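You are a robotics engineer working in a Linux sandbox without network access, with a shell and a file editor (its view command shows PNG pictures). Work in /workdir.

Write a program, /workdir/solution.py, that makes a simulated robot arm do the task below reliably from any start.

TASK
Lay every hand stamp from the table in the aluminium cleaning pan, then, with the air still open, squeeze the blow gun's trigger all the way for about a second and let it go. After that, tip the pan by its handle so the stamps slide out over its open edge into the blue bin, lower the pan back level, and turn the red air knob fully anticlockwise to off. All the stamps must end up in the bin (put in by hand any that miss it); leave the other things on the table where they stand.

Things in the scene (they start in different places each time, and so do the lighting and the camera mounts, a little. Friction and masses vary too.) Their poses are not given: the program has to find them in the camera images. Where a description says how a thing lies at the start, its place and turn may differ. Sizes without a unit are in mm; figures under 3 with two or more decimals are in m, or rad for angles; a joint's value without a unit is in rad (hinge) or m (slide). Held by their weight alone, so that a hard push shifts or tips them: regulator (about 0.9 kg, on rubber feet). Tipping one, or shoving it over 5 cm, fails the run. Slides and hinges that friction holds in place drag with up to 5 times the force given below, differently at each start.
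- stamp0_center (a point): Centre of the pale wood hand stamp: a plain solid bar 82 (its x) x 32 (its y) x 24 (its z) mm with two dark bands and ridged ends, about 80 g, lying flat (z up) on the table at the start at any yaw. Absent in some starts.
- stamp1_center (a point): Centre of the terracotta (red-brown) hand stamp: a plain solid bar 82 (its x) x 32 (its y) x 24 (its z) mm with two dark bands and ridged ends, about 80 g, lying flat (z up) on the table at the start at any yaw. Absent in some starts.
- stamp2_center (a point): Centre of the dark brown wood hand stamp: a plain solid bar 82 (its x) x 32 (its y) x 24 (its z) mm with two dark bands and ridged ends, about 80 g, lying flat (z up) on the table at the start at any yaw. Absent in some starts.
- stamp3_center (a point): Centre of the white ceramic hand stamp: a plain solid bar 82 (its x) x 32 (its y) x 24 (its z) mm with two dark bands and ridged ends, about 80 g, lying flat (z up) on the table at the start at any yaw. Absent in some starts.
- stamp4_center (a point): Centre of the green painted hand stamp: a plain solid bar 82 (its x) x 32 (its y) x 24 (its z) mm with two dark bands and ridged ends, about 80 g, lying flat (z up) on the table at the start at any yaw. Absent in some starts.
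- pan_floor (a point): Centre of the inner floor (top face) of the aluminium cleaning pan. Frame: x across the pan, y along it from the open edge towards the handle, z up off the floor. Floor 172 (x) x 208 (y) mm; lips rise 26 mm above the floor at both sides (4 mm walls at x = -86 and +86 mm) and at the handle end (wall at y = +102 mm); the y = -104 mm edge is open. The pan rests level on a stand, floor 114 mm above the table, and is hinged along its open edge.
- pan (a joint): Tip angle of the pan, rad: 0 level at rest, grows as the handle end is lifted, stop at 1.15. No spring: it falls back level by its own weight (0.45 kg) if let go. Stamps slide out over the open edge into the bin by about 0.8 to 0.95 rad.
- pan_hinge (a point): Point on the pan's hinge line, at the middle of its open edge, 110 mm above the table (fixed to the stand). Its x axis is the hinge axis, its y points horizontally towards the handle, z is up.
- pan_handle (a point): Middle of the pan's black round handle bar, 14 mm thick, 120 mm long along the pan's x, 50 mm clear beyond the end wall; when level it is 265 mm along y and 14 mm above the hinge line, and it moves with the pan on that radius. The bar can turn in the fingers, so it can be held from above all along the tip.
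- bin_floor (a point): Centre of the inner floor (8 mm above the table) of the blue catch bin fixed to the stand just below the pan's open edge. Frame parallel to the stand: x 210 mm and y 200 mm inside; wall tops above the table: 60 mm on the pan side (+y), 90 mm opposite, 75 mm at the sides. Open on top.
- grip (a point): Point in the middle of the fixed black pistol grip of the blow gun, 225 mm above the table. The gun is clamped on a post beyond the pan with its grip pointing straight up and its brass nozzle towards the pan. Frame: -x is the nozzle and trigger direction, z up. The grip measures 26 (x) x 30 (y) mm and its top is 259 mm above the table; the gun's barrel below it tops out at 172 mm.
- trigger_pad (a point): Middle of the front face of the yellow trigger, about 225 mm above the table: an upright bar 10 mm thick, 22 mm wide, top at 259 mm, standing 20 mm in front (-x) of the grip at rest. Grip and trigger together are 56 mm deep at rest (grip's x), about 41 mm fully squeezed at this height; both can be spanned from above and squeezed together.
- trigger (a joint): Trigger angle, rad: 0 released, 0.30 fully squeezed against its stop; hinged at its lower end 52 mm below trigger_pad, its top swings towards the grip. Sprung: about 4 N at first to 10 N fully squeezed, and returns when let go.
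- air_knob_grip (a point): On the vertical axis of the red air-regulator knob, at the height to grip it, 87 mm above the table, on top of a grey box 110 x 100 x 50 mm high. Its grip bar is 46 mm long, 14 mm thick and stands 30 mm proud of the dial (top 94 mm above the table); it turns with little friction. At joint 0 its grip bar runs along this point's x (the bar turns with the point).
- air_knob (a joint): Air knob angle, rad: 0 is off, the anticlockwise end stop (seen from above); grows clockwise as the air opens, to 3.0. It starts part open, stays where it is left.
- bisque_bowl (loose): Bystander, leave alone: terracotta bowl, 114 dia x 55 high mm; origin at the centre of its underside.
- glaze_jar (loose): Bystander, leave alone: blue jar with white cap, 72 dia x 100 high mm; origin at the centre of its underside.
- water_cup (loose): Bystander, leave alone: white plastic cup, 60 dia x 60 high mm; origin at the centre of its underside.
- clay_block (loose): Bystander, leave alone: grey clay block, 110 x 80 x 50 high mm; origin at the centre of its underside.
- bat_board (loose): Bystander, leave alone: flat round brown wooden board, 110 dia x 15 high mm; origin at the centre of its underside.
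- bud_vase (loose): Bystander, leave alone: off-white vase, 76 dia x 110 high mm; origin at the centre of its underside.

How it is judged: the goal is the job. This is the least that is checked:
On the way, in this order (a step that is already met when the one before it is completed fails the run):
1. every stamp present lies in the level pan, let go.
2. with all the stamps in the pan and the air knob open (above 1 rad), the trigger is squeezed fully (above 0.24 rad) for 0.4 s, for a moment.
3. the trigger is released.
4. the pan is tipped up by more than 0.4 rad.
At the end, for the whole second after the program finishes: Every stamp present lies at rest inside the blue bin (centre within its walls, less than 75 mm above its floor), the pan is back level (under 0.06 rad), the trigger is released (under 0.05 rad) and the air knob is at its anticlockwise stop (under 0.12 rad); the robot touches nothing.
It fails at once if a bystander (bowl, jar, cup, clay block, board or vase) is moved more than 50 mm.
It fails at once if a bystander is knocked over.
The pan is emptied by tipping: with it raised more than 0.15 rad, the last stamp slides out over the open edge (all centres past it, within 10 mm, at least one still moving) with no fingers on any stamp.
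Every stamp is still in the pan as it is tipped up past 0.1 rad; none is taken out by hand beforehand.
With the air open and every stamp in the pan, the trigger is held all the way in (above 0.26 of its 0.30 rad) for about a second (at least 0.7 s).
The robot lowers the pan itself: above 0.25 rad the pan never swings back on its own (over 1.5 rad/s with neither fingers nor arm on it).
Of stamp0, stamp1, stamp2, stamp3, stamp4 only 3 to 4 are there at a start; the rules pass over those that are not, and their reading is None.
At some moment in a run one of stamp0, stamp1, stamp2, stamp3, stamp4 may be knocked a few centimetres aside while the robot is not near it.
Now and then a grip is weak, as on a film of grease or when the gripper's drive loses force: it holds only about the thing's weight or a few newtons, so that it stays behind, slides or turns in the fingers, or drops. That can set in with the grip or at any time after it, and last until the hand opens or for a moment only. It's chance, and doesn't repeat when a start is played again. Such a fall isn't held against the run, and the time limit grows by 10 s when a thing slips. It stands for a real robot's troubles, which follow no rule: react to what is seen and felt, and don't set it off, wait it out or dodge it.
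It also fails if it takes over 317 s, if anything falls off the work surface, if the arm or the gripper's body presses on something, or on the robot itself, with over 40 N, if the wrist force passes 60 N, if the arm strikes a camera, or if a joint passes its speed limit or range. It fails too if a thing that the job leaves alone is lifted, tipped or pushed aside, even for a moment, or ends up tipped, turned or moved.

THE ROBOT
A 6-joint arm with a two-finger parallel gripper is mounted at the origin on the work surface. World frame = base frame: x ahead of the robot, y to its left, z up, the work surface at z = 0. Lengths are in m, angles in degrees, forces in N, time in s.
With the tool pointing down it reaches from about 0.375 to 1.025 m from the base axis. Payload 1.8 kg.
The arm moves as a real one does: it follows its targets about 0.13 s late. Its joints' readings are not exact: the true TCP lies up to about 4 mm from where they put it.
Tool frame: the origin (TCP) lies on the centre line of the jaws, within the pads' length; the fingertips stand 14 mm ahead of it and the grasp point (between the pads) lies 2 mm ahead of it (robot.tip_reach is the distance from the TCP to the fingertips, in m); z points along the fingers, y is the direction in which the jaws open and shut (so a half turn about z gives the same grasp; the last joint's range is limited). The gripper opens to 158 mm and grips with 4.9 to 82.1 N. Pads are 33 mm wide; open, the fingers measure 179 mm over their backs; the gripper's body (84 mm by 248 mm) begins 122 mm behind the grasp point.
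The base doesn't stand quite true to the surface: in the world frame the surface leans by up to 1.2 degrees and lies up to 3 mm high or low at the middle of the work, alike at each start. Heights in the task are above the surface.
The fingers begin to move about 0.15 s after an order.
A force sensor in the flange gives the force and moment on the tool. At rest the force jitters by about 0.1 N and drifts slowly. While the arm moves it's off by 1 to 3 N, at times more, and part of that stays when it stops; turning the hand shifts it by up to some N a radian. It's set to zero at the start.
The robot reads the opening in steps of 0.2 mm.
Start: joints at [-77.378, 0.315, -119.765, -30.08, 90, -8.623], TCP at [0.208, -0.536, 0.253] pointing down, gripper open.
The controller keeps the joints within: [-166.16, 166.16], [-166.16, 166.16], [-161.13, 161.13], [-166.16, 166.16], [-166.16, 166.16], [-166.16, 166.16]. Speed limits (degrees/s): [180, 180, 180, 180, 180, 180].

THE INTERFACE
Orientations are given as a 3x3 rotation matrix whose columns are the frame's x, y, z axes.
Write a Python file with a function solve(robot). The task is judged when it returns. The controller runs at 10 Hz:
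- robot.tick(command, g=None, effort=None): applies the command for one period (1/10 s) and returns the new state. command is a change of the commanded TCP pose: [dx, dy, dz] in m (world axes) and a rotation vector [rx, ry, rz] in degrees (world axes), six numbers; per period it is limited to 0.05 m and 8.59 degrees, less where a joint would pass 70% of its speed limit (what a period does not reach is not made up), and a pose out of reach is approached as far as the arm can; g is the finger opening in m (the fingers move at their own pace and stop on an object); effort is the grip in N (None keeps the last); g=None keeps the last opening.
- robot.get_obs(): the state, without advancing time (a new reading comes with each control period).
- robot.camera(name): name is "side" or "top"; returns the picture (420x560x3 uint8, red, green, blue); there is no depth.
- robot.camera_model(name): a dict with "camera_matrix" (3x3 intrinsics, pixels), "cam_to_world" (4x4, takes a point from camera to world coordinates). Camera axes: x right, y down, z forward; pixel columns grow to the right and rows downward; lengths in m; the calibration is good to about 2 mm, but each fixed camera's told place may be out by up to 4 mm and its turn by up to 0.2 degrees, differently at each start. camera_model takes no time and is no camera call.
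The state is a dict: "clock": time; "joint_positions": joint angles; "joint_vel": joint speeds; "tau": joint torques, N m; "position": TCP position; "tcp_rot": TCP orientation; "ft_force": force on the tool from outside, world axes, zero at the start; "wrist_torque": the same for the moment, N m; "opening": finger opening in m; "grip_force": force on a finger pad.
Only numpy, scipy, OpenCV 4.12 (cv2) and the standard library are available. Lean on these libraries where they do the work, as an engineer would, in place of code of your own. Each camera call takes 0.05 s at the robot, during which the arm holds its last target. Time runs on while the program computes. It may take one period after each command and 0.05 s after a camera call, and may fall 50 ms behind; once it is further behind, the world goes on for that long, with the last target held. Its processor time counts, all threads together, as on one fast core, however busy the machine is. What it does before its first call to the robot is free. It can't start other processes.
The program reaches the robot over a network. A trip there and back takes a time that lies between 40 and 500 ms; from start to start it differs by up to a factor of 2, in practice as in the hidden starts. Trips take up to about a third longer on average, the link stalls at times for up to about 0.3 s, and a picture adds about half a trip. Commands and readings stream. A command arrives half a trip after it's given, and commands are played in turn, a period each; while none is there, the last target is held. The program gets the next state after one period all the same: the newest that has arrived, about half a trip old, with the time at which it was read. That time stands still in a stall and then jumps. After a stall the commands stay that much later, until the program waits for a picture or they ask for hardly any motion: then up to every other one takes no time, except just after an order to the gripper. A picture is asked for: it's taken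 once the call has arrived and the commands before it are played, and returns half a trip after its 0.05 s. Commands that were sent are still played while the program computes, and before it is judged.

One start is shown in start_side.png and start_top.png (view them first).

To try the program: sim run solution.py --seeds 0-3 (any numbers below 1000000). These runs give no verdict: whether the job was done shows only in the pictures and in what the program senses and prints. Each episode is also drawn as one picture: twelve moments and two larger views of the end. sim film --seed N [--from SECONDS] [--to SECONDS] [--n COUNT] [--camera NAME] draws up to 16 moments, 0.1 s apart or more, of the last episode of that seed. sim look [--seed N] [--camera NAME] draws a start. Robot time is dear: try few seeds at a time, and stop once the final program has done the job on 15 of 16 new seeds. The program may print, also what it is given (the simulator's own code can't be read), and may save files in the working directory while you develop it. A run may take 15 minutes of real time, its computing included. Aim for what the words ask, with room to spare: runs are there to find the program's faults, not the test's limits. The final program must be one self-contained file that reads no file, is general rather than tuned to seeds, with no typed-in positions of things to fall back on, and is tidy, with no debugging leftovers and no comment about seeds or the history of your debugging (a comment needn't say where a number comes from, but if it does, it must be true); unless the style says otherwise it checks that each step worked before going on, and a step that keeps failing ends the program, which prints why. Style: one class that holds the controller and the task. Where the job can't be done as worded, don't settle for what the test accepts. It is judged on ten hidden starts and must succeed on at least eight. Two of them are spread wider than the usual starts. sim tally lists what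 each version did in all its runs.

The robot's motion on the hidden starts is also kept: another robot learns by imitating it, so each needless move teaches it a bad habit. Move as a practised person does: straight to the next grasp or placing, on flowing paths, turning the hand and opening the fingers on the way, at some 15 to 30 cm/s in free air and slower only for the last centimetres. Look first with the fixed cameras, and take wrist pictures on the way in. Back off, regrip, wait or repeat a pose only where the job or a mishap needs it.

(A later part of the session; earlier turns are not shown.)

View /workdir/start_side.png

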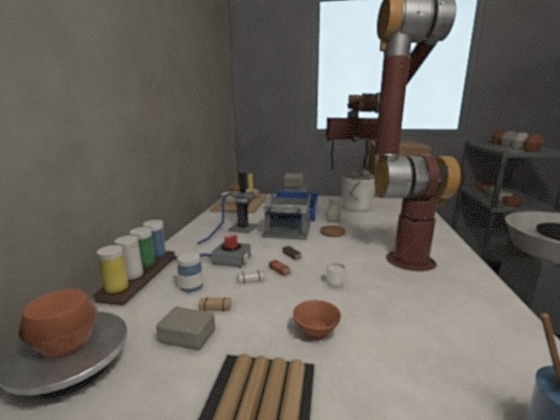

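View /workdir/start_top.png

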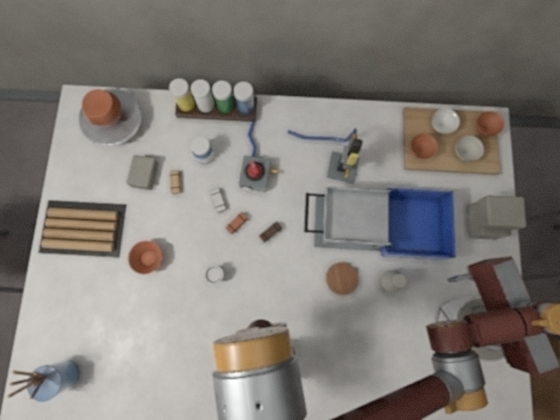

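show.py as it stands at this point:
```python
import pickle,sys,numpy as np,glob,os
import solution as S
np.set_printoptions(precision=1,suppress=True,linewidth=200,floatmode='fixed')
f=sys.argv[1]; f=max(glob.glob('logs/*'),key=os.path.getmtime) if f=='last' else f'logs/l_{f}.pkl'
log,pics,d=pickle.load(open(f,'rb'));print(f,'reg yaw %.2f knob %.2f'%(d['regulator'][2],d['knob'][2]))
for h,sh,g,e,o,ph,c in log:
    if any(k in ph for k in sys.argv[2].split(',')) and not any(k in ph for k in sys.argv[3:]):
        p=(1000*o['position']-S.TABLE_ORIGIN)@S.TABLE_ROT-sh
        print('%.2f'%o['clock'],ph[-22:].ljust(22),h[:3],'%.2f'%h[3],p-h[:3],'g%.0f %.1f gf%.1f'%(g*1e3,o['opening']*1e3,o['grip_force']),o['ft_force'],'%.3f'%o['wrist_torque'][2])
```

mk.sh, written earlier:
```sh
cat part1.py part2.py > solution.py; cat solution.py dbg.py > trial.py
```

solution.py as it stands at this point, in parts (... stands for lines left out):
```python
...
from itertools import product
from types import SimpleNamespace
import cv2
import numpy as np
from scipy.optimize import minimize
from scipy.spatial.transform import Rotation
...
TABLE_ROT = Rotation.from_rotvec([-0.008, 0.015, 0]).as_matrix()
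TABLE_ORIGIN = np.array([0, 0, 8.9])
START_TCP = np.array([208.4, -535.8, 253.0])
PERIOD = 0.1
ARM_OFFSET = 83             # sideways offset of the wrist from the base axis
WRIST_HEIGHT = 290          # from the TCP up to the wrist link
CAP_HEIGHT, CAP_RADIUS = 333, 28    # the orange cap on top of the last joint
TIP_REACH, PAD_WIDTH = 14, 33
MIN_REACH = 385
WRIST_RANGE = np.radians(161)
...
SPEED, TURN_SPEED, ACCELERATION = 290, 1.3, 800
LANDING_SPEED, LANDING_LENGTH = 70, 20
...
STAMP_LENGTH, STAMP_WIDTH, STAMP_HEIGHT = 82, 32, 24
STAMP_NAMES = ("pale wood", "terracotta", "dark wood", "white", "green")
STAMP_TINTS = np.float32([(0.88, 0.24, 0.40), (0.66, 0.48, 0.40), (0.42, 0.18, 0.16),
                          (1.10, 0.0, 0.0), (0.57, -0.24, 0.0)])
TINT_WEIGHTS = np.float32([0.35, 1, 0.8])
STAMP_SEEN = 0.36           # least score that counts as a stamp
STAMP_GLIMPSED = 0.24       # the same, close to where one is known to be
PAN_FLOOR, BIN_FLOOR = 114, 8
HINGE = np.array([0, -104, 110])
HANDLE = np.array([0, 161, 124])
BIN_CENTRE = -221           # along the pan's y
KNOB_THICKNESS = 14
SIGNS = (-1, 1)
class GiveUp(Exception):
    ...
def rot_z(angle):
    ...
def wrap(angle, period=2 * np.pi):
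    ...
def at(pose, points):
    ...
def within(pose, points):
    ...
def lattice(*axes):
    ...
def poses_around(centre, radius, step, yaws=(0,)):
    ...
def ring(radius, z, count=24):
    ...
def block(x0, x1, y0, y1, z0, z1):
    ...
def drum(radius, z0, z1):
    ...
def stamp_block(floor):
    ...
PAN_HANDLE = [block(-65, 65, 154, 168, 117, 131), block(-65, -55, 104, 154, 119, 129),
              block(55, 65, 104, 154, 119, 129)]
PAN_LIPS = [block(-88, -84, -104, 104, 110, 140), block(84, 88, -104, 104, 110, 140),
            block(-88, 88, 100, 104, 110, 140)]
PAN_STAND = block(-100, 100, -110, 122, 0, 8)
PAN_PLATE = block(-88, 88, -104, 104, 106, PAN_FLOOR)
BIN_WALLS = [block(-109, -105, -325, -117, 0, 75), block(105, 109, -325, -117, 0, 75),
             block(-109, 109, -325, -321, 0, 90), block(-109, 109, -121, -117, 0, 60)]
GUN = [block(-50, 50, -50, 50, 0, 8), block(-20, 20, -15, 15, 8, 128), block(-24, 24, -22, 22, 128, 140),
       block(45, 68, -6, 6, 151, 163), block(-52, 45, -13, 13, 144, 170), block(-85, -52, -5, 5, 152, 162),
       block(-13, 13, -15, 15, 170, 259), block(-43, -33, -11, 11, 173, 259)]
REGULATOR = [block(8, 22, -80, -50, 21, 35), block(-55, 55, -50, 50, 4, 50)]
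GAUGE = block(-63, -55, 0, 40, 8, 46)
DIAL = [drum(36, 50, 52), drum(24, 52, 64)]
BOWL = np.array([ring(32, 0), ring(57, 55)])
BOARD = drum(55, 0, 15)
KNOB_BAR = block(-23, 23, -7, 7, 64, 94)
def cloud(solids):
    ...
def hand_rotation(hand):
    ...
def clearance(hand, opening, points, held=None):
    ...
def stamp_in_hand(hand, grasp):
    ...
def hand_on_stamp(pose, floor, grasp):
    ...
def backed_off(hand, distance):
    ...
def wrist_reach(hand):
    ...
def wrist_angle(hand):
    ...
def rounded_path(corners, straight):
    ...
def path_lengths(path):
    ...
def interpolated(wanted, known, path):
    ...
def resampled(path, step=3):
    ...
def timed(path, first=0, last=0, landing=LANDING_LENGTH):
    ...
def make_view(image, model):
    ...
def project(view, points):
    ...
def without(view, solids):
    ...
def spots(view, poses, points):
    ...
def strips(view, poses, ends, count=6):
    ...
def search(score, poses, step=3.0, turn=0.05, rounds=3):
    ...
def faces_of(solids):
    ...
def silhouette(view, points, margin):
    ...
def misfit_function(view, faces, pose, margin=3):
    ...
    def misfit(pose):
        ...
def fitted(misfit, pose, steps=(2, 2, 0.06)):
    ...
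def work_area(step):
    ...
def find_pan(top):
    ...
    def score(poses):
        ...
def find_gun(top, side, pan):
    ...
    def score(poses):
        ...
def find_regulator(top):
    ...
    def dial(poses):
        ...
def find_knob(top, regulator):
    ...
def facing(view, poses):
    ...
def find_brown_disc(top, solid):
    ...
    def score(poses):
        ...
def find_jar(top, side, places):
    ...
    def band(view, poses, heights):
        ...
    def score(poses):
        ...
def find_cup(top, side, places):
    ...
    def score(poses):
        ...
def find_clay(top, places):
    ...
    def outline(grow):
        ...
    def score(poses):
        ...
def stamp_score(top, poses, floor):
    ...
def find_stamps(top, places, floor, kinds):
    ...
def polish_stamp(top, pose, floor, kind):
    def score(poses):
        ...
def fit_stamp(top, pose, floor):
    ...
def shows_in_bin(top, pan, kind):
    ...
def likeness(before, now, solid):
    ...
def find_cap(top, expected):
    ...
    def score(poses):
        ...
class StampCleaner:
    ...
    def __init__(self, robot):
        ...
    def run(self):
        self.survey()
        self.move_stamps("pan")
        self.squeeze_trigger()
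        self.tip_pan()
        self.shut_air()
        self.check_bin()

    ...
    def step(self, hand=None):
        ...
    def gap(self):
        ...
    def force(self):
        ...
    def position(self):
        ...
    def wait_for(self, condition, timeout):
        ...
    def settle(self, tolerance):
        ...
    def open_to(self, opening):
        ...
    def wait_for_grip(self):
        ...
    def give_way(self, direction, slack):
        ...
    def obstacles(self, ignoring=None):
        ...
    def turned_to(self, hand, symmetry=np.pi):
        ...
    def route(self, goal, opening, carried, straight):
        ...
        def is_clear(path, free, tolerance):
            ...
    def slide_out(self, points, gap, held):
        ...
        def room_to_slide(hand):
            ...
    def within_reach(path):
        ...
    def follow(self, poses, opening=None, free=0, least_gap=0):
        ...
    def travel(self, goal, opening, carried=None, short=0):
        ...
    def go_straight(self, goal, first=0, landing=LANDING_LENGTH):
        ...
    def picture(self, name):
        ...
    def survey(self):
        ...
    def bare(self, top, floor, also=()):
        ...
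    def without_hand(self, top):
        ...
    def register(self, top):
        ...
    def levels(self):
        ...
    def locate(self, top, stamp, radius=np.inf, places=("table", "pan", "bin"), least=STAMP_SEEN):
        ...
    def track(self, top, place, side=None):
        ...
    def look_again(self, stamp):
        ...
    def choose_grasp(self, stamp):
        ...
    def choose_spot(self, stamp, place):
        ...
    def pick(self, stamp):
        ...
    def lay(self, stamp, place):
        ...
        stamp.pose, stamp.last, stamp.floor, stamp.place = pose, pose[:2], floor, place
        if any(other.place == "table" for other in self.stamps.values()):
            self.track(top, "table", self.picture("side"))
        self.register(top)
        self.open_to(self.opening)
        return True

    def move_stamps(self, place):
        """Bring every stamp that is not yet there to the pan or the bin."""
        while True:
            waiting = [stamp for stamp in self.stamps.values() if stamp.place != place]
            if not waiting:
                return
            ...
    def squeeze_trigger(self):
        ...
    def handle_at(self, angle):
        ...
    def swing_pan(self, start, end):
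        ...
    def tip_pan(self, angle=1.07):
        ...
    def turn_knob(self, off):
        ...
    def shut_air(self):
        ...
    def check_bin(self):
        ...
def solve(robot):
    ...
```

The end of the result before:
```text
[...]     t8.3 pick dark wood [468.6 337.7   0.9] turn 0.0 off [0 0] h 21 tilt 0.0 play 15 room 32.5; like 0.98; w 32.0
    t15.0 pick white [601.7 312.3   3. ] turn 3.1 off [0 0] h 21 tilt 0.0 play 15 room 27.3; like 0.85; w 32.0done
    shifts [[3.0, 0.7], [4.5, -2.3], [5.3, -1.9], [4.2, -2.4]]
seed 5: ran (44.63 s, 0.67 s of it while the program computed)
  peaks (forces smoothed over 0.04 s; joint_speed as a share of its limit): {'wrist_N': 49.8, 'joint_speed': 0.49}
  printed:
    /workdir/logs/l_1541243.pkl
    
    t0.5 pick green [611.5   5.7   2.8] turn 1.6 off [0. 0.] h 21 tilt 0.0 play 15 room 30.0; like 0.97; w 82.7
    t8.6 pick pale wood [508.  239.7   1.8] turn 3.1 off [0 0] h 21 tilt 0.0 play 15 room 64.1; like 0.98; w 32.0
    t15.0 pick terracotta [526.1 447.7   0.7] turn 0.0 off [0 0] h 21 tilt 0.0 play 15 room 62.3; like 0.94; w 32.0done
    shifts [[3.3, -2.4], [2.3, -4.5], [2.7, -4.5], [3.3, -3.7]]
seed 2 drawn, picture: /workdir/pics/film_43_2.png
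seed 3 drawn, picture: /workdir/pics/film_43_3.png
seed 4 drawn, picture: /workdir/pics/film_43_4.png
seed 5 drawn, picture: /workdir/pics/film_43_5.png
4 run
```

```bash
cd /workdir; cat > pk.py <<'E'
import pickle,sys,numpy as np
import solution as S
for n in sys.argv[1:]:
    log,pics,d=pickle.load(open(f'logs/l_{n}.pkl','rb'))
    # remove the hand-fixed bias by regression
    F=np.array([x[4]['ft_force'] for x in log]);R=np.array([x[4]['tcp_rot'] for x in log]);free=np.array([x[4]['grip_force']<.1 for x in log])
    A=R-R[0];b=np.linalg.lstsq(A[free].reshape(-1,3),F[free].ravel(),rcond=None)[0];G=np.linalg.norm(F-A@b,axis=1)
    out={}
    for x,g in zip(log,G):
        p=x[5].replace('/_p','').split('/');k='/'.join(p[:2]) if p[0]=='move_stamps' or p[1]=='travel' else p[0]
        if g>out.get(k,(0,))[0]: out[k]=(g,x[4]['clock'])
    print(n,' '.join('%s %.0f@%.1f'%(k[-14:],*v) for k,v in out.items()))
E
python3 pk.py 1643682 1494102 1657377 1710547 1541243; python3 show.py 1494102 squeeze travel;python3 show.py 1541243 squeeze travel
```

```text
1643682 ve_stamps/pick 5@17.3 ove_stamps/lay 8@32.3 trigger/travel 2@34.4 queeze_trigger 15@37.8 tip_pan/travel 3@39.1 tip_pan 31@43.4 hut_air/travel 3@48.3 shut_air 6@50.2
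1494102 ve_stamps/pick 4@24.5 ove_stamps/lay 6@29.9 trigger/travel 7@31.1 queeze_trigger 56@33.9 tip_pan/travel 5@37.9 tip_pan 17@41.5 hut_air/travel 4@46.6 shut_air 4@52.4
1657377 ve_stamps/pick 5@15.3 ove_stamps/lay 5@5.9 trigger/travel 3@22.1 queeze_trigger 26@24.6 tip_pan/travel 3@26.7 tip_pan 21@32.7 hut_air/travel 3@37.2 shut_air 4@39.3
1710547 ve_stamps/pick 5@16.2 ove_stamps/lay 5@12.6 trigger/travel 4@24.0 queeze_trigger 26@24.9 tip_pan/travel 3@28.6 tip_pan 16@30.9 hut_air/travel 3@36.0 shut_air 4@41.8
1541243 ve_stamps/pick 6@2.5 ove_stamps/lay 5@19.5 trigger/travel 4@22.9 queeze_trigger 50@25.6 tip_pan/travel 3@29.1 tip_pan 20@33.9 hut_air/travel 3@37.6 shut_air 4@40.2
logs/l_1494102.pkl reg yaw -0.21 knob 1.41
32.58 squeeze_trigger/step   [ 693.8 -153.8  232.0] 1.28 [-2.3 -4.4 17.0] g70 96.1 gf0.0 [-3.2  2.9 -0.4] 0.020
32.68 squeeze_trigger/step   [ 693.8 -153.8  232.0] 1.28 [-1.3 -2.9  9.0] g60 96.1 gf0.0 [-3.3  2.4  0.3] 0.026
32.78 squeeze_trigger/step   [ 693.8 -153.8  232.0] 1.28 [-0.6 -1.6  3.3] g50 96.1 gf0.0 [-2.3  2.4 -0.1] 0.020
32.87 squeeze_trigger/step   [ 693.8 -153.8  232.0] 1.28 [-0.9 -0.7 -0.1] g40 96.1 gf0.0 [-3.6  2.9 -0.8] 0.017
32.98 squeeze_trigger/step   [ 693.8 -153.8  232.0] 1.28 [-0.6 -0.2 -0.4] g30 79.8 gf3.2 [-10.0   5.2   4.4] 0.029
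33.08 squeeze_trigger/step   [ 693.8 -153.8  232.0] 1.28 [-1.0 -0.0 -0.6] g30 62.6 gf4.6 [-10.8   4.3   5.7] 0.025
33.18 squeeze_trigger/step   [ 693.8 -153.8  232.0] 1.28 [-2.0  0.4 -1.4] g30 52.1 gf9.3 [-18.4   7.0  10.4] 0.004
33.28 squeeze_trigger/step   [ 693.8 -153.8  232.0] 1.28 [-5.2  1.4 -1.8] g30 43.5 gf25.7 [-45.7  14.9  32.2] -0.107
33.38 squeeze_trigger/step   [ 692.8 -153.5  232.0] 1.28 [-4.1  1.0 -1.8] g30 43.7 gf25.8 [-45.5  14.6  32.9] -0.129
33.48 squeeze_trigger/step   [ 691.9 -153.2  232.0] 1.28 [-3.1  0.7 -1.9] g30 44.0 gf25.8 [-44.9  14.6  33.2] -0.130
33.58 squeeze_trigger/step   [ 690.9 -153.0  232.0] 1.28 [-2.1  0.5 -1.8] g30 44.0 gf25.8 [-45.4  14.7  33.4] -0.110
33.68 squeeze_trigger/step   [ 690.0 -152.7  232.0] 1.28 [-1.1  0.2 -1.8] g30 44.0 gf25.9 [-44.8  13.9  34.4] -0.109
33.77 squeeze_trigger/step   [ 689.0 -152.4  232.0] 1.28 [-0.6  0.0 -1.8] g30 43.3 gf26.1 [-44.2  14.5  36.3] -0.114
33.88 squeeze_trigger/step   [ 688.0 -152.1  232.0] 1.28 [-0.8  0.1 -1.8] g30 40.6 gf26.1 [-45.1  13.9  36.0] -0.115
33.98 squeeze_trigger/step   [ 687.1 -151.8  232.0] 1.28 [-0.0 -0.1 -1.8] g30 40.6 gf26.0 [-34.2  10.5  29.0] -0.018
34.08 squeeze_trigger/step   [ 686.1 -151.6  232.0] 1.28 [ 0.9 -0.4 -1.8] g30 40.9 gf26.0 [-26.6   8.5  24.5] 0.053
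34.17 squeeze_trigger/step   [ 685.2 -151.3  232.0] 1.28 [ 1.8 -0.7 -1.6] g30 40.9 gf25.9 [-22.0   6.7  20.7] 0.093
34.26 squeeze_trigger/step   [ 684.4 -151.1  232.0] 1.28 [ 2.5 -0.9 -1.6] g30 40.9 gf25.8 [-17.9   5.6  18.1] 0.150
34.36 squeeze_trigger/step   [ 683.8 -150.9  232.0] 1.28 [ 3.0 -1.0 -1.6] g30 40.9 gf25.7 [-12.7   3.6  13.6] 0.173
34.47 squeeze_trigger/step   [ 683.5 -150.8  232.0] 1.28 [ 3.2 -1.1 -1.5] g30 41.1 gf25.6 [-6.5  1.8  9.0] 0.236
34.58 squeeze_trigger/step   [ 683.5 -150.8  232.0] 1.28 [ 3.2 -1.1 -1.4] g30 41.1 gf25.4 [-0.9  0.0  3.7] 0.297
34.68 squeeze_trigger/step   [ 683.5 -150.8  232.0] 1.28 [ 3.1 -1.1 -1.5] g30 41.1 gf25.8 [ 3.1 -1.6  1.7] 0.330
34.77 squeeze_trigger/step   [ 683.7 -150.9  232.0] 1.28 [ 2.9 -1.0 -1.4] g30 41.3 gf25.3 [ 6.0 -2.5  0.1] 0.344
34.88 squeeze_trigger/step   [ 684.1 -151.0  232.0] 1.28 [ 2.5 -0.9 -1.4] g30 41.3 gf25.4 [ 7.5 -2.9 -1.3] 0.366
34.98 squeeze_trigger/step   [ 684.5 -151.1  232.0] 1.28 [ 2.1 -0.8 -1.4] g30 41.3 gf25.4 [ 7.5 -2.9 -1.5] 0.371
35.08 squeeze_trigger/step   [ 684.9 -151.2  232.0] 1.28 [ 1.7 -0.7 -1.3] g30 41.3 gf25.4 [ 7.3 -3.2 -1.9] 0.357
35.17 squeeze_trigger/step   [ 685.4 -151.3  232.0] 1.28 [ 1.2 -0.5 -1.4] g30 41.3 gf25.4 [ 7.4 -2.8 -2.1] 0.361
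35.28 squeeze_trigger/step   [ 685.8 -151.5  232.0] 1.28 [ 0.8 -0.4 -1.4] g30 41.3 gf25.4 [ 7.8 -3.3 -1.6] 0.352
35.38 squeeze_trigger/step   [ 686.2 -151.6  232.0] 1.28 [ 0.4 -0.3 -1.3] g30 41.3 gf25.4 [ 7.6 -2.9 -1.7] 0.357
35.48 squeeze_trigger/step   [ 686.6 -151.7  232.0] 1.28 [-0.1 -0.1 -1.4] g30 41.3 gf25.4 [ 7.5 -3.1 -1.9] 0.357
35.57 squeeze_trigger/step   [ 687.1 -151.8  232.0] 1.28 [-0.5 -0.1 -1.4] g30 41.3 gf25.4 [ 7.2 -3.0 -2.0] 0.363
35.67 squeeze_trigger/step   [ 687.5 -152.0  232.0] 1.28 [-0.9  0.1 -1.3] g30 41.3 gf25.3 [ 6.4 -2.5 -2.6] 0.354
35.78 squeeze_trigger/step   [ 687.9 -152.1  232.0] 1.28 [-1.3  0.3 -1.4] g30 41.3 gf25.2 [ 5.8 -2.1 -3.1] 0.338
35.88 squeeze_trigger/step   [ 688.2 -152.2  232.0] 1.28 [-1.6  0.3 -1.3] g30 41.1 gf25.1 [ 2.4 -1.4 -0.8] 0.315
35.98 squeeze_trigger/step   [ 688.4 -152.2  232.0] 1.28 [-1.7  0.4 -1.4] g30 41.1 gf25.0 [-1.8 -0.1  1.2] 0.297
36.08 squeeze_trigger/step   [ 688.4 -152.2  232.0] 1.28 [-1.7  0.3 -1.3] g30 41.1 gf24.6 [-6.0  1.5  3.2] 0.251
36.18 squeeze_trigger/step   [ 688.4 -152.2  232.0] 1.28 [-1.6  0.3 -1.3] g30 41.1 gf24.0 [-10.2   2.7   4.9] 0.239
36.28 squeeze_trigger/step   [ 688.2 -152.2  232.0] 1.28 [-1.4  0.3 -1.3] g30 41.1 gf23.8 [-11.4   3.3   5.7] 0.212
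36.38 squeeze_trigger/step   [ 687.9 -152.1  232.0] 1.28 [-1.1  0.1 -1.3] g30 41.1 gf23.8 [-11.5   3.0   6.0] 0.216
36.48 squeeze_trigger/step   [ 687.6 -152.0  232.0] 1.28 [-0.8  0.1 -1.3] g30 41.1 gf23.8 [-11.7   2.7   6.3] 0.208
36.58 squeeze_trigger/step   [ 687.4 -151.9  232.0] 1.28 [-0.6  0.0 -1.3] g30 41.1 gf23.8 [-11.6   3.0   6.0] 0.210
36.67 /open_to/wait_for/step [ 687.4 -151.9  232.0] 1.28 [-0.6  0.0 -1.3] g88 41.1 gf23.8 [-11.5   2.7   6.0] 0.217
36.77 /open_to/wait_for/step [ 687.4 -151.9  232.0] 1.28 [-0.6  0.1 -1.3] g88 41.1 gf23.8 [-11.4   3.0   5.8] 0.206
36.88 /open_to/wait_for/step [ 687.4 -151.9  232.0] 1.28 [-0.6  0.0 -1.3] g88 41.1 gf23.8 [-11.5   2.8   5.8] 0.212
36.98 /open_to/wait_for/step [ 687.4 -151.9  232.0] 1.28 [ 0.4 -0.3 -0.2] g88 59.5 gf3.4 [-8.5  2.6  6.9] 0.080
37.08 /open_to/wait_for/step [ 687.4 -151.9  232.0] 1.28 [ 0.7  1.7 -1.5] g88 82.9 gf0.0 [-1.4  3.7 -0.8] 0.031
37.16 /open_to/wait_for/step [ 687.4 -151.9  232.0] 1.28 [ 0.6  1.8 -1.3] g88 87.0 gf0.0 [-3.1  2.5 -1.2] 0.033
logs/l_1541243.pkl reg yaw -0.14 knob 1.37
24.87 squeeze_trigger/step   [ 670.5 -235.0  232.0] 1.37 [-0.6 -1.9  5.3] g70 96.1 gf0.0 [ 1.2 -8.2 -0.3] 0.295
24.96 squeeze_trigger/step   [ 670.5 -235.0  232.0] 1.37 [-0.8 -0.8  0.5] g60 96.1 gf0.0 [ 0.9 -7.0 -0.4] 0.300
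25.07 squeeze_trigger/step   [ 670.5 -235.0  232.0] 1.37 [-0.4 -0.4 -0.4] g50 85.8 gf0.0 [ 0.8 -7.4 -0.1] 0.291
25.16 squeeze_trigger/step   [ 670.5 -235.0  232.0] 1.37 [-0.9 -0.4 -0.1] g40 66.4 gf3.8 [-6.2 -6.0  3.4] 0.212
25.27 squeeze_trigger/step   [ 670.5 -235.0  232.0] 1.37 [-1.5 -0.5 -0.7] g30 54.0 gf5.1 [-8.7 -4.7  5.9] 0.197
25.37 squeeze_trigger/step   [ 670.5 -235.0  232.0] 1.37 [-3.6 -0.2 -1.3] g30 44.0 gf15.9 [-26.9   2.8  17.1] -0.084
25.47 squeeze_trigger/step   [ 670.5 -235.0  232.0] 1.37 [-4.8  0.0 -1.6] g30 40.9 gf25.4 [-36.1   6.8  30.3] -0.189
25.56 squeeze_trigger/step   [ 669.5 -234.8  232.0] 1.37 [-3.8 -0.2 -1.6] g30 40.9 gf25.2 [-36.8   7.0  30.4] -0.213
25.65 squeeze_trigger/step   [ 668.5 -234.6  232.0] 1.37 [-2.8 -0.4 -1.6] g30 40.9 gf25.2 [-36.9   7.2  29.8] -0.200
25.77 squeeze_trigger/step   [ 667.6 -234.4  232.0] 1.37 [-1.9 -0.6 -1.6] g30 40.9 gf25.5 [-34.0   6.0  31.6] -0.197
25.87 squeeze_trigger/step   [ 666.6 -234.2  232.0] 1.37 [-1.0 -0.8 -1.6] g30 40.9 gf25.5 [-26.8   2.6  26.4] -0.194
25.97 squeeze_trigger/step   [ 665.6 -234.0  232.0] 1.37 [-0.1 -0.9 -1.6] g30 41.1 gf25.7 [-18.4  -0.9  21.3] -0.179
26.05 squeeze_trigger/step   [ 664.8 -233.8  232.0] 1.37 [ 0.7 -1.1 -1.5] g30 41.1 gf26.0 [-13.3  -2.8  17.4] -0.169
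26.16 squeeze_trigger/step   [ 664.2 -233.7  232.0] 1.37 [ 1.2 -1.2 -1.5] g30 41.1 gf26.0 [-9.3 -4.0 15.5] -0.169
26.27 squeeze_trigger/step   [ 663.8 -233.6  232.0] 1.37 [ 1.5 -1.2 -1.4] g30 41.3 gf26.0 [-3.8 -6.9 10.2] -0.172
26.36 squeeze_trigger/step   [ 663.7 -233.6  232.0] 1.37 [ 1.6 -1.2 -1.5] g30 41.3 gf26.0 [-1.7 -6.9 10.1] -0.183
26.46 squeeze_trigger/step   [ 663.7 -233.6  232.0] 1.37 [ 1.6 -1.2 -1.4] g30 41.3 gf26.1 [ 1.1 -8.4  7.1] -0.166
26.57 squeeze_trigger/step   [ 663.7 -233.6  232.0] 1.37 [ 1.7 -1.2 -1.4] g30 41.3 gf26.2 [ 2.1 -8.8  7.0] -0.171
26.67 squeeze_trigger/step   [ 663.7 -233.6  232.0] 1.37 [ 1.6 -1.2 -1.4] g30 41.3 gf26.2 [ 2.2 -8.8  6.4] -0.172
26.76 squeeze_trigger/step   [ 663.7 -233.6  232.0] 1.37 [ 1.6 -1.2 -1.4] g30 41.3 gf26.2 [ 2.0 -9.2  6.4] -0.183
26.87 squeeze_trigger/step   [ 663.7 -233.6  232.0] 1.37 [ 1.6 -1.2 -1.4] g30 41.3 gf26.2 [ 2.3 -8.9  6.4] -0.189
26.96 squeeze_trigger/step   [ 663.7 -233.6  232.0] 1.37 [ 1.6 -1.2 -1.4] g30 41.3 gf26.2 [ 2.2 -8.8  6.5] -0.189
27.07 squeeze_trigger/step   [ 663.7 -233.6  232.0] 1.37 [ 1.6 -1.2 -1.4] g30 41.3 gf26.2 [ 2.0 -9.2  6.4] -0.188
27.17 /open_to/wait_for/step [ 663.7 -233.6  232.0] 1.37 [ 1.6 -1.2 -1.4] g88 41.3 gf26.2 [ 1.9 -9.0  6.4] -0.191
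27.27 /open_to/wait_for/step [ 663.7 -233.6  232.0] 1.37 [ 1.6 -1.2 -1.4] g88 41.3 gf26.2 [ 1.9 -8.5  6.5] -0.188
27.36 /open_to/wait_for/step [ 663.7 -233.6  232.0] 1.37 [ 1.2 -0.9 -1.0] g88 47.8 gf4.7 [-6.6 -5.0 10.6] 0.252
27.45 /open_to/wait_for/step [ 663.7 -233.6  232.0] 1.37 [ 1.0 -0.0 -2.1] g88 71.5 gf0.0 [-1.1 -9.4 -0.5] 0.294
27.45 /open_to/wait_for/step [ 663.7 -233.6  232.0] 1.37 [ 1.0 -0.0 -2.1] g88 71.5 gf0.0 [-1.1 -9.4 -0.5] 0.294
27.67 /open_to/wait_for/step [ 663.7 -233.6  232.0] 1.37 [ 0.5  1.2 -2.8] g88 87.7 gf0.0 [-0.4 -7.8  0.2] 0.280
```

```bash
cd /workdir && cat part2.py
```

```bash
cd /workdir && cat part1.py
```

```bash
cd /workdir && cat dbg.py mk.sh show.py pk.py ed.py; ls -t logs | head -20; ls; sim tally
```

```text


# ---------------------------------------------------------------------- controller and task

class StampCleaner:
    """Drives the arm and does the job, checking each step before the next."""

    def __init__(self, robot):
        self.robot = robot
        self.state = robot.get_obs()
        self.models = {name: robot.camera_model(name) for name in ("top", "side")}
        heading = self.state["tcp_rot"][:, 0]
        yaw = np.arctan2(heading[1], heading[0])
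        # The commanded pose, in the world frame and as a hand pose.
        self.sent = START_TCP, hand_rotation((0, 0, 0, yaw, 0))
        self.hand = np.r_[(START_TCP - TABLE_ORIGIN) @ TABLE_ROT, yaw, 0]
        self.opening, self.effort = self.gap(), 12
        self.shift = np.zeros(3)    # from where the top camera sees a thing to where the arm finds it
        self.shifts = []
        self.rest = self.force()    # the force reading when the fingers were last free
        self.stamps = {}

    def run(self):
        self.survey()
        self.move_stamps("pan")
        self.squeeze_trigger()
        self.tip_pan()
        self.shut_air()
        self.check_bin()

    # ---- the arm

    def step(self, hand=None):
        """Command a hand pose, and the present opening and effort, for one period."""
        if hand is not None:
            self.hand = np.array(hand)
        position = TABLE_ROT @ (self.hand[:3] + self.shift) + TABLE_ORIGIN
        rotation = TABLE_ROT @ hand_rotation(self.hand)
        turn = Rotation.from_matrix(rotation @ self.sent[1].T).as_rotvec(degrees=True)
        self.state = self.robot.tick(np.r_[(position - self.sent[0]) / 1000, turn], self.opening / 1000, self.effort)
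        self.sent = position, rotation
        if self.state["grip_force"] < 0.2:
            self.rest = (self.rest + self.force()) / 2

    def gap(self):
        return 1000 * self.state["opening"]

    def force(self):
        return self.state["ft_force"] @ TABLE_ROT

    def position(self):
        return (1000 * self.state["position"] - TABLE_ORIGIN) @ TABLE_ROT - self.shift

    def wait_for(self, condition, timeout):
        end = self.state["clock"] + timeout
        while not condition() and self.state["clock"] < end:
            self.step()
        return condition()

    def settle(self, tolerance):
        """Let the arm catch up. If it can't, carry on from where it is."""
        if not self.wait_for(lambda: np.linalg.norm(self.position() - self.hand[:3]) < tolerance, 1.2):
            self.hand[:3] = self.position()
            self.sent = 1000 * self.state["position"], self.sent[1]

    def open_to(self, opening):
        self.opening = opening
        self.wait_for(lambda: self.gap() > opening - 4, 1.5)

    def wait_for_grip(self):
        """Wait until the closing fingers have stopped, on something or on nothing."""
        self.wait_for(lambda: self.state["grip_force"] > 0.6 * self.effort or self.gap() < self.opening + 1, 1.2)

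    def give_way(self, direction, slack):
        """A small move along a direction that eases a force felt along it, beyond some slack."""
        push = (self.force() - self.rest) @ direction
        return np.r_[direction * np.clip(0.045 * (push - np.clip(push, -slack, slack)), -1, 1), 0, 0]

    def obstacles(self, ignoring=None):
        stamps = [at(stamp.pose, stamp_block(stamp.floor)) for stamp in self.stamps.values()
                  if stamp is not ignoring and stamp.pose is not None]
        return np.vstack([self.fixed_points] + ([cloud(stamps)] if stamps else []))

    def turned_to(self, hand, symmetry=np.pi):
        """The equivalent hand pose that needs the least turn and suits the last joint."""
        options = [hand + (0, 0, 0, k * symmetry, 0) for k in range(-4, 5)]
        return min(options, key=lambda h: abs(h[3] - self.hand[3]) + 100 * max(abs(wrist_angle(h)) - WRIST_RANGE, 0))

    def route(self, goal, opening, carried, straight):
        """The lowest arc to a goal that keeps clear, and the index from which the fingers may move."""
        points, start, gap = self.obstacles(carried), self.hand, self.gap()
        held = carried and carried.grasp
        if held:
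            opening = gap
        slide = self.slide_out(points, gap, held)
        base = slide[0] if slide else start
        ends = [(end[:3], hand_rotation(end)[:, 2], clearance(end, width, points, held))
                for end, width in ((base, gap), (goal, opening))]

        def is_clear(path, free, tolerance):
            # Near either end the hand may be as hemmed in as it is at that end.
            needs = np.min([room - 1.5 + 0.4 * np.linalg.norm(np.cross(path[:, :3] - origin, axis), axis=1)
                            for origin, axis, room in ends], 0).clip(None, 30 if held else 22) - tolerance
            ready = free + abs(opening - gap) / 3 + 30
            first = 2 + (np.argmax(path[:, 2] > base[2] + 8) if slide else 0)
            for k in sorted(range(first, len(path), 3), key=lambda k: k % 12):
                for width in {gap} if k < free else {opening} if k > ready else {gap, opening}:
                    if clearance(path[k], width, points, held) < needs[k]:
                        return False
            return True

        top = max(base[2], goal[2])
        heights = {(max(top + a, base[2] + 45 * (base[2] < 245)), max(top + b, goal[2] + straight + 15))
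                   for a, b in product((-110, -60, -20, 20, 50, 80, 120, 170), repeat=2)}
        for tolerance in (0, 5, 10):
            for first, second in sorted(heights, key=lambda h: sum(h) + 0.5 * abs(h[0] - h[1])):
                rise = [backed_off(base, first - base[2])] if first > base[2] else []
                corners = [start] + slide + rise + [backed_off(goal, second - goal[2]), goal]
                path = self.within_reach(rounded_path(corners, straight))
                free = np.searchsorted(path_lengths(path), 45)
                if is_clear(path, free, tolerance):
                    return path, free
        raise GiveUp("there is no clear way for the hand")

    def slide_out(self, points, gap, held):
        """The shortest slide, if one is needed, that frees a held stamp from under an overhang."""
        if not held or clearance(self.hand, gap, points, held) > 4:
            return []
        low = points[points[:, 2] < self.hand[2] + 12]

        def room_to_slide(hand):
            return min(clearance(hand, gap, points), clearance(hand, gap, low, held), 4)

        least, slides = room_to_slide(self.hand) - 1, np.c_[ring(1, 0, 16), np.zeros((16, 2))]
        for distance in range(10, 90, 10):
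            slides = [s for s in slides if room_to_slide(self.hand + distance * s) >= least]
            ends = [self.hand + distance * s + (0, 0, 4, 0, 0) for s in slides]
            rooms = [clearance(end, gap, points, held) for end in ends]
            if max(rooms, default=0) > 10:
                return [ends[np.argmax(rooms)]]
        return []

    @staticmethod
    def within_reach(path):
        """The path, bowed outwards if it would pass too near the robot's base."""
        travel = np.r_[0, np.cumsum(np.linalg.norm(np.diff(path[:, :2], axis=0), axis=1))] + 1e-6
        bow = np.sin(np.pi * travel / travel[-1])[:, None]
        radius = np.hypot(path[:, :1], path[:, 1:2])
        shortfall = (min(MIN_REACH + 25, radius[0, 0], radius[-1, 0]) - 2 - radius) / np.maximum(bow, 0.1)
        if shortfall.max() <= 0:
            return path
        return resampled(np.c_[path[:, :2] * (1 + shortfall.max() * bow / radius), path[:, 2:]])

    def follow(self, poses, opening=None, free=0, least_gap=0):
        """Play poses. Stop and return False if the hand meets something or loses what it holds."""
        felt = [(self.force(), self.position())] * 2
        for k, pose in enumerate(poses):
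            if opening is not None and k >= free:
                self.opening = opening
            self.step(pose)
            felt.append((self.force(), self.position()))
            force_before, place_before = felt[-3]
            if np.linalg.norm(self.force() - force_before) > 14:
                clear = np.linalg.norm(poses[:k + 1, :3] - place_before, axis=1).argmin()
                for earlier in poses[clear:k][::-1]:
                    self.step(earlier)
                return False
            if self.gap() < least_gap:
                return False
        return True

    def travel(self, goal, opening, carried=None, short=0):
        """Go to a goal by a clear arc, setting the opening on the way; `short` stops above it."""
        self.settle(8)
        path, free = self.route(goal, opening, carried, straight=max(short, 25))
        if short:
            path = path[:np.argmax(path_lengths(path) > path_lengths(path)[-1] - short) + 1]
        poses = timed(path, last=LANDING_SPEED if short else 0, landing=0 if short else LANDING_LENGTH)
        free = np.linalg.norm(poses - path[min(free, len(path) - 1)], axis=1).argmin()
        if carried:
            return self.follow(poses, least_gap=carried.width - 12)
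        return self.follow(poses, opening, free)

    def go_straight(self, goal, first=0, landing=LANDING_LENGTH):
        return self.follow(timed(resampled(np.array([self.hand, goal])), first, landing=landing))

    # ---- looking

    def picture(self, name):
        view = make_view(self.robot.camera(name), self.models[name])
        self.state = self.robot.get_obs()
        return view

    def survey(self):
        """Find everything, with the arm still out of the way."""
        top, side = self.picture("top"), self.picture("side")
        self.pan = find_pan(top)
        self.gun = find_gun(top, side, self.pan)
        self.regulator = find_regulator(top)
        self.knob = find_knob(top, self.regulator)
        self.solids = [at(self.pan, solid) for solid in PAN_HANDLE + PAN_LIPS + BIN_WALLS + [PAN_STAND]]
        self.solids += [at(self.gun, solid) for solid in GUN] + [at(self.knob, KNOB_BAR)]
        self.solids += [at(self.regulator, solid) for solid in REGULATOR + DIAL + [GAUGE]]
        for solid in (BOWL, BOARD):
            self.solids += find_brown_disc(self.bare(top, 0), solid)

        places = work_area(5)
        places = places[within(self.pan, places)[:, 1] > 110]
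        view = self.bare(top, 0)
        found = find_stamps(view, places, 0, list(range(len(STAMP_NAMES))))
        for rank, kind in enumerate(sorted(found, key=lambda k: -found[k][1])[:4]):
            pose, value = found[kind]
            if value > (STAMP_SEEN if rank == 3 else 0.15):
                self.stamps[kind] = SimpleNamespace(kind=kind, name=STAMP_NAMES[kind], tries=0, floor=0, last=pose[:2],
                                                    pose=fit_stamp(view, pose, 0), place="table", side=side)
        if len(self.stamps) < 3:
            raise GiveUp(f"only {len(self.stamps)} stamps are to be seen")

        stamps = [at(stamp.pose, stamp_block(0)) for stamp in self.stamps.values()]
        self.solids.append(find_jar(self.bare(top, 0, stamps), side, places))
        self.solids.append(find_clay(self.bare(top, 0, stamps), places))
        self.supports = [at(self.regulator, REGULATOR[1]), self.solids[-1]]
        self.solids.append(find_cup(self.bare(top, 0, stamps), side, places))
        self.fixed_points = cloud(self.solids)

    def bare(self, top, floor, also=()):
        """The view without the known things that stand higher than a level."""
        solids = self.solids + [at(self.pan, PAN_PLATE)]
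        return without(top, [solid for solid in solids if solid[1, 0, 2] > floor + 10] + list(also))

    def without_hand(self, top):
        """The view without the hand and the wrist link."""
        hand, inward = self.hand[[0, 1, 3]], np.r_[self.hand[:2], np.arctan2(*self.hand[1::-1])]
        z, half = self.hand[2], self.gap() / 2 + 17
        return without(top, [at(hand, block(-18, 18, -half, half, z - 14, z + 120)),
                             at(hand, block(-60, 30, -126, 126, z + 115, z + 230)),
                             at(inward, block(-230, 35, -45, 45, z + 250, z + 335))])

    def register(self, top):
        """Learn the top camera's mounting error from where it sees the resting wrist."""
        cap = self.position() + self.shift - CAP_HEIGHT * self.state["tcp_rot"][:, 2] @ TABLE_ROT
        seen = find_cap(top, cap)
        if seen is not None:
            self.shifts.append(cap[:2] - seen)
            shift = np.r_[np.mean(self.shifts, 0), 0]
            self.hand[:3] += self.shift - shift
            self.shift = shift

    def levels(self):
        """The surfaces that a stamp can lie on, as (place, floor, candidate poses)."""
        table = work_area(5)
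        x, y = np.abs(within(self.pan, table)[:, 0]), within(self.pan, table)[:, 1]
        in_pan, in_bin = (x < 80) & (np.abs(y) < 104), (x < 100) & (np.abs(y - BIN_CENTRE) < 100)
        on_box = np.any([np.linalg.norm(table[:, :2] - box[0, :, :2].mean(0), axis=1) < 60 for box in self.supports], 0)
        return [("table", 0, table[~in_pan & ~in_bin]), ("pan", PAN_FLOOR, table[in_pan]),
                ("bin", BIN_FLOOR, table[in_bin]), ("table", 50, table[on_box])]

    def locate(self, top, stamp, radius=np.inf, places=("table", "pan", "bin"), least=STAMP_SEEN):
        """Look for a stamp, within a radius of where it was, and note where it lies. True if seen."""
        sightings = []
        for place, floor, poses in self.levels():
            poses = poses[np.linalg.norm(poses[:, :2] - stamp.last, axis=1) < radius]
            if place in places and len(poses):
                view = self.bare(top, floor)
                for pose, value in find_stamps(view, poses, floor, [stamp.kind]).values():
                    sightings.append((value, place, floor, pose, view))
        value, place, floor, pose, view = max(sightings, key=lambda s: s[0], default=(0,) * 5)
        if value < least:
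            return False
        stamp.pose, stamp.place, stamp.floor = fit_stamp(view, pose, floor), place, floor
        stamp.last = pose[:2]
        return True

    def track(self, top, place, side=None):
        """Bring the stamps in a place up to date. One that is hidden is taken to have stayed.

        The side picture is kept with each stamp seen, to compare with when the hand gets to it.
        """
        top = self.without_hand(top)
        for stamp in self.stamps.values():
            if stamp.place == place and stamp.pose is not None:
                pose, value = polish_stamp(self.bare(top, stamp.floor), stamp.pose, stamp.floor, stamp.kind)
                stayed = value > STAMP_SEEN and np.linalg.norm(pose[:2] - stamp.pose[:2]) < 6
                if (stayed or self.locate(top, stamp, radius=100, least=STAMP_GLIMPSED)) and side:
                    stamp.side = side

    def look_again(self, stamp):
        """After a mishap: move the arm out of the camera's way and find the stamp anew."""
        stamp.tries += 1
        if stamp.tries > 4:
            raise GiveUp(f"the {stamp.name} stamp could not be moved in {stamp.tries} tries")
        for spot in ((0, -220, 260), (0, 480, 260)):
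            self.travel(self.turned_to(np.r_[at(self.pan, spot), self.hand[3], 0]), 60)
            top, stamp.side = self.picture("top"), self.picture("side")
            view = self.without_hand(top)
            if self.locate(view, stamp) or self.locate(view, stamp, radius=150, least=STAMP_GLIMPSED):
                for place in ("table", "pan"):
                    self.track(top, place, stamp.side)
                return
        raise GiveUp(f"the {stamp.name} stamp is lost from sight")

    # ---- the stamps

    def choose_grasp(self, stamp):
        """The plainest grasp with room for the hand, or failing that the roomiest."""
        points = self.obstacles(stamp)
        points = points[np.linalg.norm(points[:, :2] - stamp.pose[:2], axis=1) < 260]
        options = []
        for quarter, slide, lift, tilt, play in product(range(4), (0, -10, 10, -20, 20, -29, 29), (0, 5),
                                                        (0, -0.2, 0.2, -0.4, 0.4), (15, 10, 6)):
            by_ends = quarter % 2
            grasp = SimpleNamespace(turn=quarter * np.pi / 2, tilt=tilt, play=play,
                                    offset=np.array([0, 0.45 * slide] if by_ends else [slide, 0]),
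                                    height=7 + lift + TIP_REACH * np.cos(tilt) + 8 * abs(tilt),
                                    width=STAMP_LENGTH if by_ends else STAMP_WIDTH)
            cost = 3 * by_ends + 0.006 * slide ** 2 + 0.3 * lift + 8 * abs(tilt) + {15: 0, 10: 1, 6: 4.5}[play]
            options.append((cost, grasp))
        best, best_worth = None, -np.inf
        for cost, grasp in sorted(options, key=lambda option: option[0]):
            if 12 - cost <= best_worth:
                break
            grasp.hand = self.turned_to(hand_on_stamp(stamp.pose, stamp.floor, grasp), 2 * np.pi)
            if abs(wrist_angle(grasp.hand)) > WRIST_RANGE or wrist_reach(grasp.hand) < MIN_REACH:
                continue
            grasp.room = min(clearance(grasp.hand, grasp.width + 2 * play, points) for play in (grasp.play, 0))
            worth = min(grasp.room, 12) - cost - 0.2 * abs(grasp.hand[3] - self.hand[3])
            if worth > best_worth and grasp.room > 1:
                best, best_worth = grasp, worth
        return best

    def choose_spot(self, stamp, place):
        """Where to lay the held stamp: crosswise, packed from the handle end, or mid-bin."""
        grasp, points = stamp.grasp, self.obstacles(stamp)
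        points = points[np.linalg.norm(points[:, :2] - self.pan[:2], axis=1) < 420]
        if place == "pan":
            floor, spots_xy = PAN_FLOOR, lattice([-36, 36, -24, 24, 0, -56, 56], np.arange(62, -75, -4))
            costs = 0.08 * (62 - spots_xy[:, 1]) + 0.04 * np.abs(np.abs(spots_xy[:, 0]) - 36)
        else:
            floor, spots_xy = BIN_FLOOR, lattice(np.arange(-50, 51, 25), BIN_CENTRE + np.arange(-60, 61, 20))
            costs = 0.01 * np.linalg.norm(spots_xy - (0, BIN_CENTRE), axis=1)
        options = []
        for quarter in range(4):
            hand = self.turned_to(hand_on_stamp(self.pan + (0, 0, quarter * np.pi / 2), floor, grasp), 2 * np.pi)
            extra = 4 * ((quarter % 2) != (grasp.width > 60)) + 0.5 * abs(hand[3] - self.hand[3])
            overhang = spots_xy[:, 1] - (STAMP_WIDTH, STAMP_LENGTH)[quarter % 2] / 2 < HINGE[1] + 10
            options += [(cost + extra, xy, hand[3] - grasp.turn)
                        for cost, xy, over in zip(costs, spots_xy, overhang) if place == "bin" or not over]
        options.sort(key=lambda option: option[0])
        for level in floor + np.arange(3) * (STAMP_HEIGHT + 4):     # on top of the others if need be
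            best, best_cost = None, np.inf
            for cost, xy, yaw in options:
                if cost >= best_cost:
                    break
                pose = np.r_[at(self.pan, np.r_[xy, 0])[:2], yaw]
                hand = hand_on_stamp(pose, level + 1, grasp)
                if abs(wrist_angle(hand)) > WRIST_RANGE or wrist_reach(hand) < MIN_REACH:
                    continue
                room = clearance(hand, stamp.width + 8, points, grasp)
                cost += 3 * max(6.5 - room, 0)
                if room > 2 and cost < best_cost:
                    best, best_cost = (pose, level, hand), cost
            if best:
                return best
        raise GiveUp(f"there is no room for the {stamp.name} stamp in the {place}")

    def pick(self, stamp):
        """Grasp a stamp, making sure on the way in that it still lies where it was seen."""
        grasp = stamp.grasp
        self.effort = 12
        if not self.travel(grasp.hand, grasp.width + 2 * grasp.play, short=48):
            return False
        side = self.picture("side")
        if likeness(stamp.side, side, at(stamp.pose, stamp_block(stamp.floor))) < 0.7 and stamp.tries < 2:
            return False
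        if not self.shifts:
            self.register(self.picture("top"))
        if not self.go_straight(grasp.hand, first=LANDING_SPEED):
            return False
        self.opening = grasp.width - 22
        self.step()
        self.step()
        if any(other.place == "pan" for other in self.stamps.values()):
            self.track(self.picture("top"), "pan")
        self.wait_for_grip()
        stamp.width = self.gap()
        if abs(stamp.width - grasp.width + 3) < 10:
            return True
        self.open_to(grasp.width + 2 * grasp.play)
        return False

    def lay(self, stamp, place):
        """Carry the held stamp to the pan or the bin and let it go there."""
        pose, floor, hand = self.choose_spot(stamp, place)
        arrived = self.travel(hand, stamp.width + 8, carried=stamp)
        if self.gap() < stamp.width - 12:
            stamp.pose, stamp.last = None, self.position()[:2]
            return False
        if not arrived and np.linalg.norm(self.hand[:2] - hand[:2]) > 10:
            raise GiveUp(f"the {stamp.name} stamp struck something on its way")
        self.opening = stamp.width + 8
        self.step()
        self.step()
        top = self.picture("top")
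        stamp.pose, stamp.last, stamp.floor, stamp.place = pose, pose[:2], floor, place
        if any(other.place == "table" for other in self.stamps.values()):
            self.track(top, "table", self.picture("side"))
        self.register(top)
        self.open_to(self.opening)
        return True

    def move_stamps(self, place):
        """Bring every stamp that is not yet there to the pan or the bin."""
        while True:
            waiting = [stamp for stamp in self.stamps.values() if stamp.place != place]
            if not waiting:
                return
            for stamp in waiting:
                stamp.grasp = self.choose_grasp(stamp)
            ready = [stamp for stamp in waiting if stamp.grasp]
            if not ready:
                raise GiveUp(f"there is no room to grasp the {waiting[0].name} stamp")
            stamp = min(ready, key=lambda s: np.linalg.norm(s.pose[:2] - self.pan[:2])
                        - 60 * min(s.grasp.room, s.grasp.play, 12))
            if not (self.pick(stamp) and self.lay(stamp, place)):
                print(f"mishap with the {stamp.name} stamp: looking again")
                self.look_again(stamp)

    # ---- the trigger, the pan and the knob

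    def squeeze_trigger(self):
        """Span grip and trigger, squeeze with the hand centred by feel, hold, and let go."""
        goal = self.turned_to(np.r_[at(self.gun, (-8, 0, 232)), self.gun[2] + np.pi / 2, 0])
        along = rot_z(self.gun[2])[:, 0]
        if not self.travel(goal, 96):
            raise GiveUp("the hand met something on its way to the trigger")
        for _ in range(4):
            self.effort, self.opening = 22, 80
            end, since = self.state["clock"] + 4, None
            # The fingers' delay in opening makes the hold up to about a second.
            while self.state["clock"] < (end if since is None else since + 0.8):
                self.opening = max(self.opening - 10, 30)
                firm = self.state["grip_force"] > 16
                self.step(self.hand + firm * self.give_way(along, 2))
                centred = abs((self.force() - self.rest) @ along) < 10
                if not (self.gap() < 44 and self.state["grip_force"] > 18 and centred):
                    since = None
                elif since is None:
                    since = self.state["clock"]
            self.open_to(88)
            if since is not None:
                return
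            print("the trigger did not go all the way in: squeezing again")
        raise GiveUp("the trigger could not be held all the way in")

    def handle_at(self, angle):
        """The handle's middle, and the direction from the hinge to it, at a tip angle."""
        arm = Rotation.from_euler("x", angle).apply(HANDLE - HINGE)
        return at(self.pan, HINGE + arm), rot_z(self.pan[2]) @ arm / np.linalg.norm(arm)

    def swing_pan(self, start, end):
        """Lead the handle along its arc, giving way to pulls along the pan. False if it slips."""
        angles = start + (end - start) * (1 - np.cos(np.linspace(0, np.pi, 26))) / 2
        for before, angle in zip(angles, angles[1:]):
            if self.gap() < 8:
                return False
            handle, outward = self.handle_at(angle)
            self.step(self.hand + np.r_[handle - self.handle_at(before)[0], 0, 0] + self.give_way(outward, 3))
        return True

    def tip_pan(self, angle=1.07):
        """Tip the pan by its handle until the stamps have slid out, and lower it again."""
        across = rot_z(self.pan[2])[:, 1]
        for _ in range(4):
            goal = self.turned_to(np.r_[self.handle_at(0)[0] - (0, 0, 8), self.pan[2], 0])
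            if not self.travel(goal, 44):
                raise GiveUp("the hand met something on its way to the pan's handle")
            self.opening, self.effort = 0, 15
            self.wait_for_grip()
            for _ in range(10):
                if not self.give_way(across, 8).any():
                    break
                self.step(self.hand + self.give_way(across, 0))
            held = self.swing_pan(0, angle)
            if held:
                self.wait_for(lambda: self.gap() < 8, 0.4)
                held = self.swing_pan(angle, 0)
            self.open_to(44)
            if held:
                for stamp in self.stamps.values():
                    stamp.pose, stamp.place = None, "bin"
                return
            print("the handle slipped: taking it again")
        raise GiveUp("the pan's handle keeps slipping from the fingers")

    def turn_knob(self, off):
        """Turn the held knob anticlockwise. Returns whether its stop was felt, and its heading.

        The grip is kept light, so that at the stop the bar levers the fingers apart before it can
        drag the regulator round.
        """
        drag, speed = [], 0
        while True:
            heading = self.state["tcp_rot"][:, 0] @ TABLE_ROT
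            levered = max(self.gap() - KNOB_THICKNESS, 0) / PAD_WIDTH
            left = off - self.hand[3] - wrap(np.arctan2(heading[1], heading[0]) - self.hand[3]) + levered
            torque = -self.state["wrist_torque"][2]
            if left > 0.2 or not drag:
                drag.append(torque)
            elif levered > 0.03 and torque > np.median(drag[-6:]) + 0.05:
                return True, off - left
            if levered > 0.25 or left < -0.35 or wrist_angle(self.hand) < -WRIST_RANGE:
                return False, off - left
            if levered > 0.04:
                self.effort = min(self.effort + 1, 14)
            speed = min(speed + 0.04, np.clip(0.3 * (off - self.hand[3]), 0.035, 0.11))
            self.step(self.hand + (0, 0, 0, speed, 0))

    def shut_air(self):
        """Grip the knob's bar and turn it to its anticlockwise stop."""
        off = self.regulator[2]
        heading = off - 1.9 - wrap(off - self.knob[2] - 1.9, np.pi)     # it starts part open
        for attempt in range(4):
            # Of the two ways round, take the one from which the last joint can do most of the turn.
            # Gripping swings the bar into line, so the hand may start a little ahead of it.
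            goals = [np.r_[self.knob[:2], 85, heading + k * np.pi, 0] for k in (-1, 0, 1)]
            goal = min((g for g in goals if wrist_angle(g) < WRIST_RANGE + 0.3), key=lambda g: abs(g[3] - self.hand[3])
                       + 100 * max(off - heading + 0.25 - wrist_angle(g) - WRIST_RANGE, 0))
            half_turns = goal[3] - heading
            goal[3] += max(wrist_angle(goal) - WRIST_RANGE, 0)
            in_place = attempt and abs(goal[3] - self.hand[3]) < 0.7
            if not (self.go_straight(goal) if in_place else self.travel(goal, 44)):
                raise GiveUp("the hand met something on its way to the air knob")
            self.opening, self.effort = 8, 6
            self.wait_for_grip()
            if self.gap() < KNOB_THICKNESS - 4:
                raise GiveUp("the air knob is not between the fingers")
            stopped, heading = self.turn_knob(off + half_turns)
            heading -= half_turns
            self.open_to(40)
            if stopped:
                self.go_straight(backed_off(self.hand, 60), landing=0)
                return
            print("the knob's stop was not reached: gripping again")
        raise GiveUp("the air knob could not be turned to its stop")

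    def check_bin(self):
        """See that every stamp is in the bin; tip out or fetch any that is not."""
        for _ in range(4):
            top, side = self.without_hand(self.picture("top")), self.picture("side")
            for stamp in self.stamps.values():
                stamp.pose, stamp.place, stamp.side = None, "bin", side
                if not self.locate(top, stamp, places=["bin"]) and not self.locate(top, stamp, least=0.45):
                    if not shows_in_bin(top, self.pan, stamp.kind):
                        self.look_again(stamp)
            places = {stamp.place for stamp in self.stamps.values()}
            if places == {"bin"}:
                return
            if "pan" in places:
                print("a stamp stayed in the pan: tipping again")
                self.tip_pan(1.11)
            else:
                print("a stamp missed the bin: putting it in by hand")
                self.move_stamps("bin")
            self.travel(self.turned_to(np.r_[at(self.pan, (0, 400, 260)), self.hand[3], 0]), 60)
        raise GiveUp("the stamps could not all be got into the bin")


def solve(robot):
    try:
        StampCleaner(robot).run()
        print("done")
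    except GiveUp as reason:
        print(f"giving up: {reason}")
```

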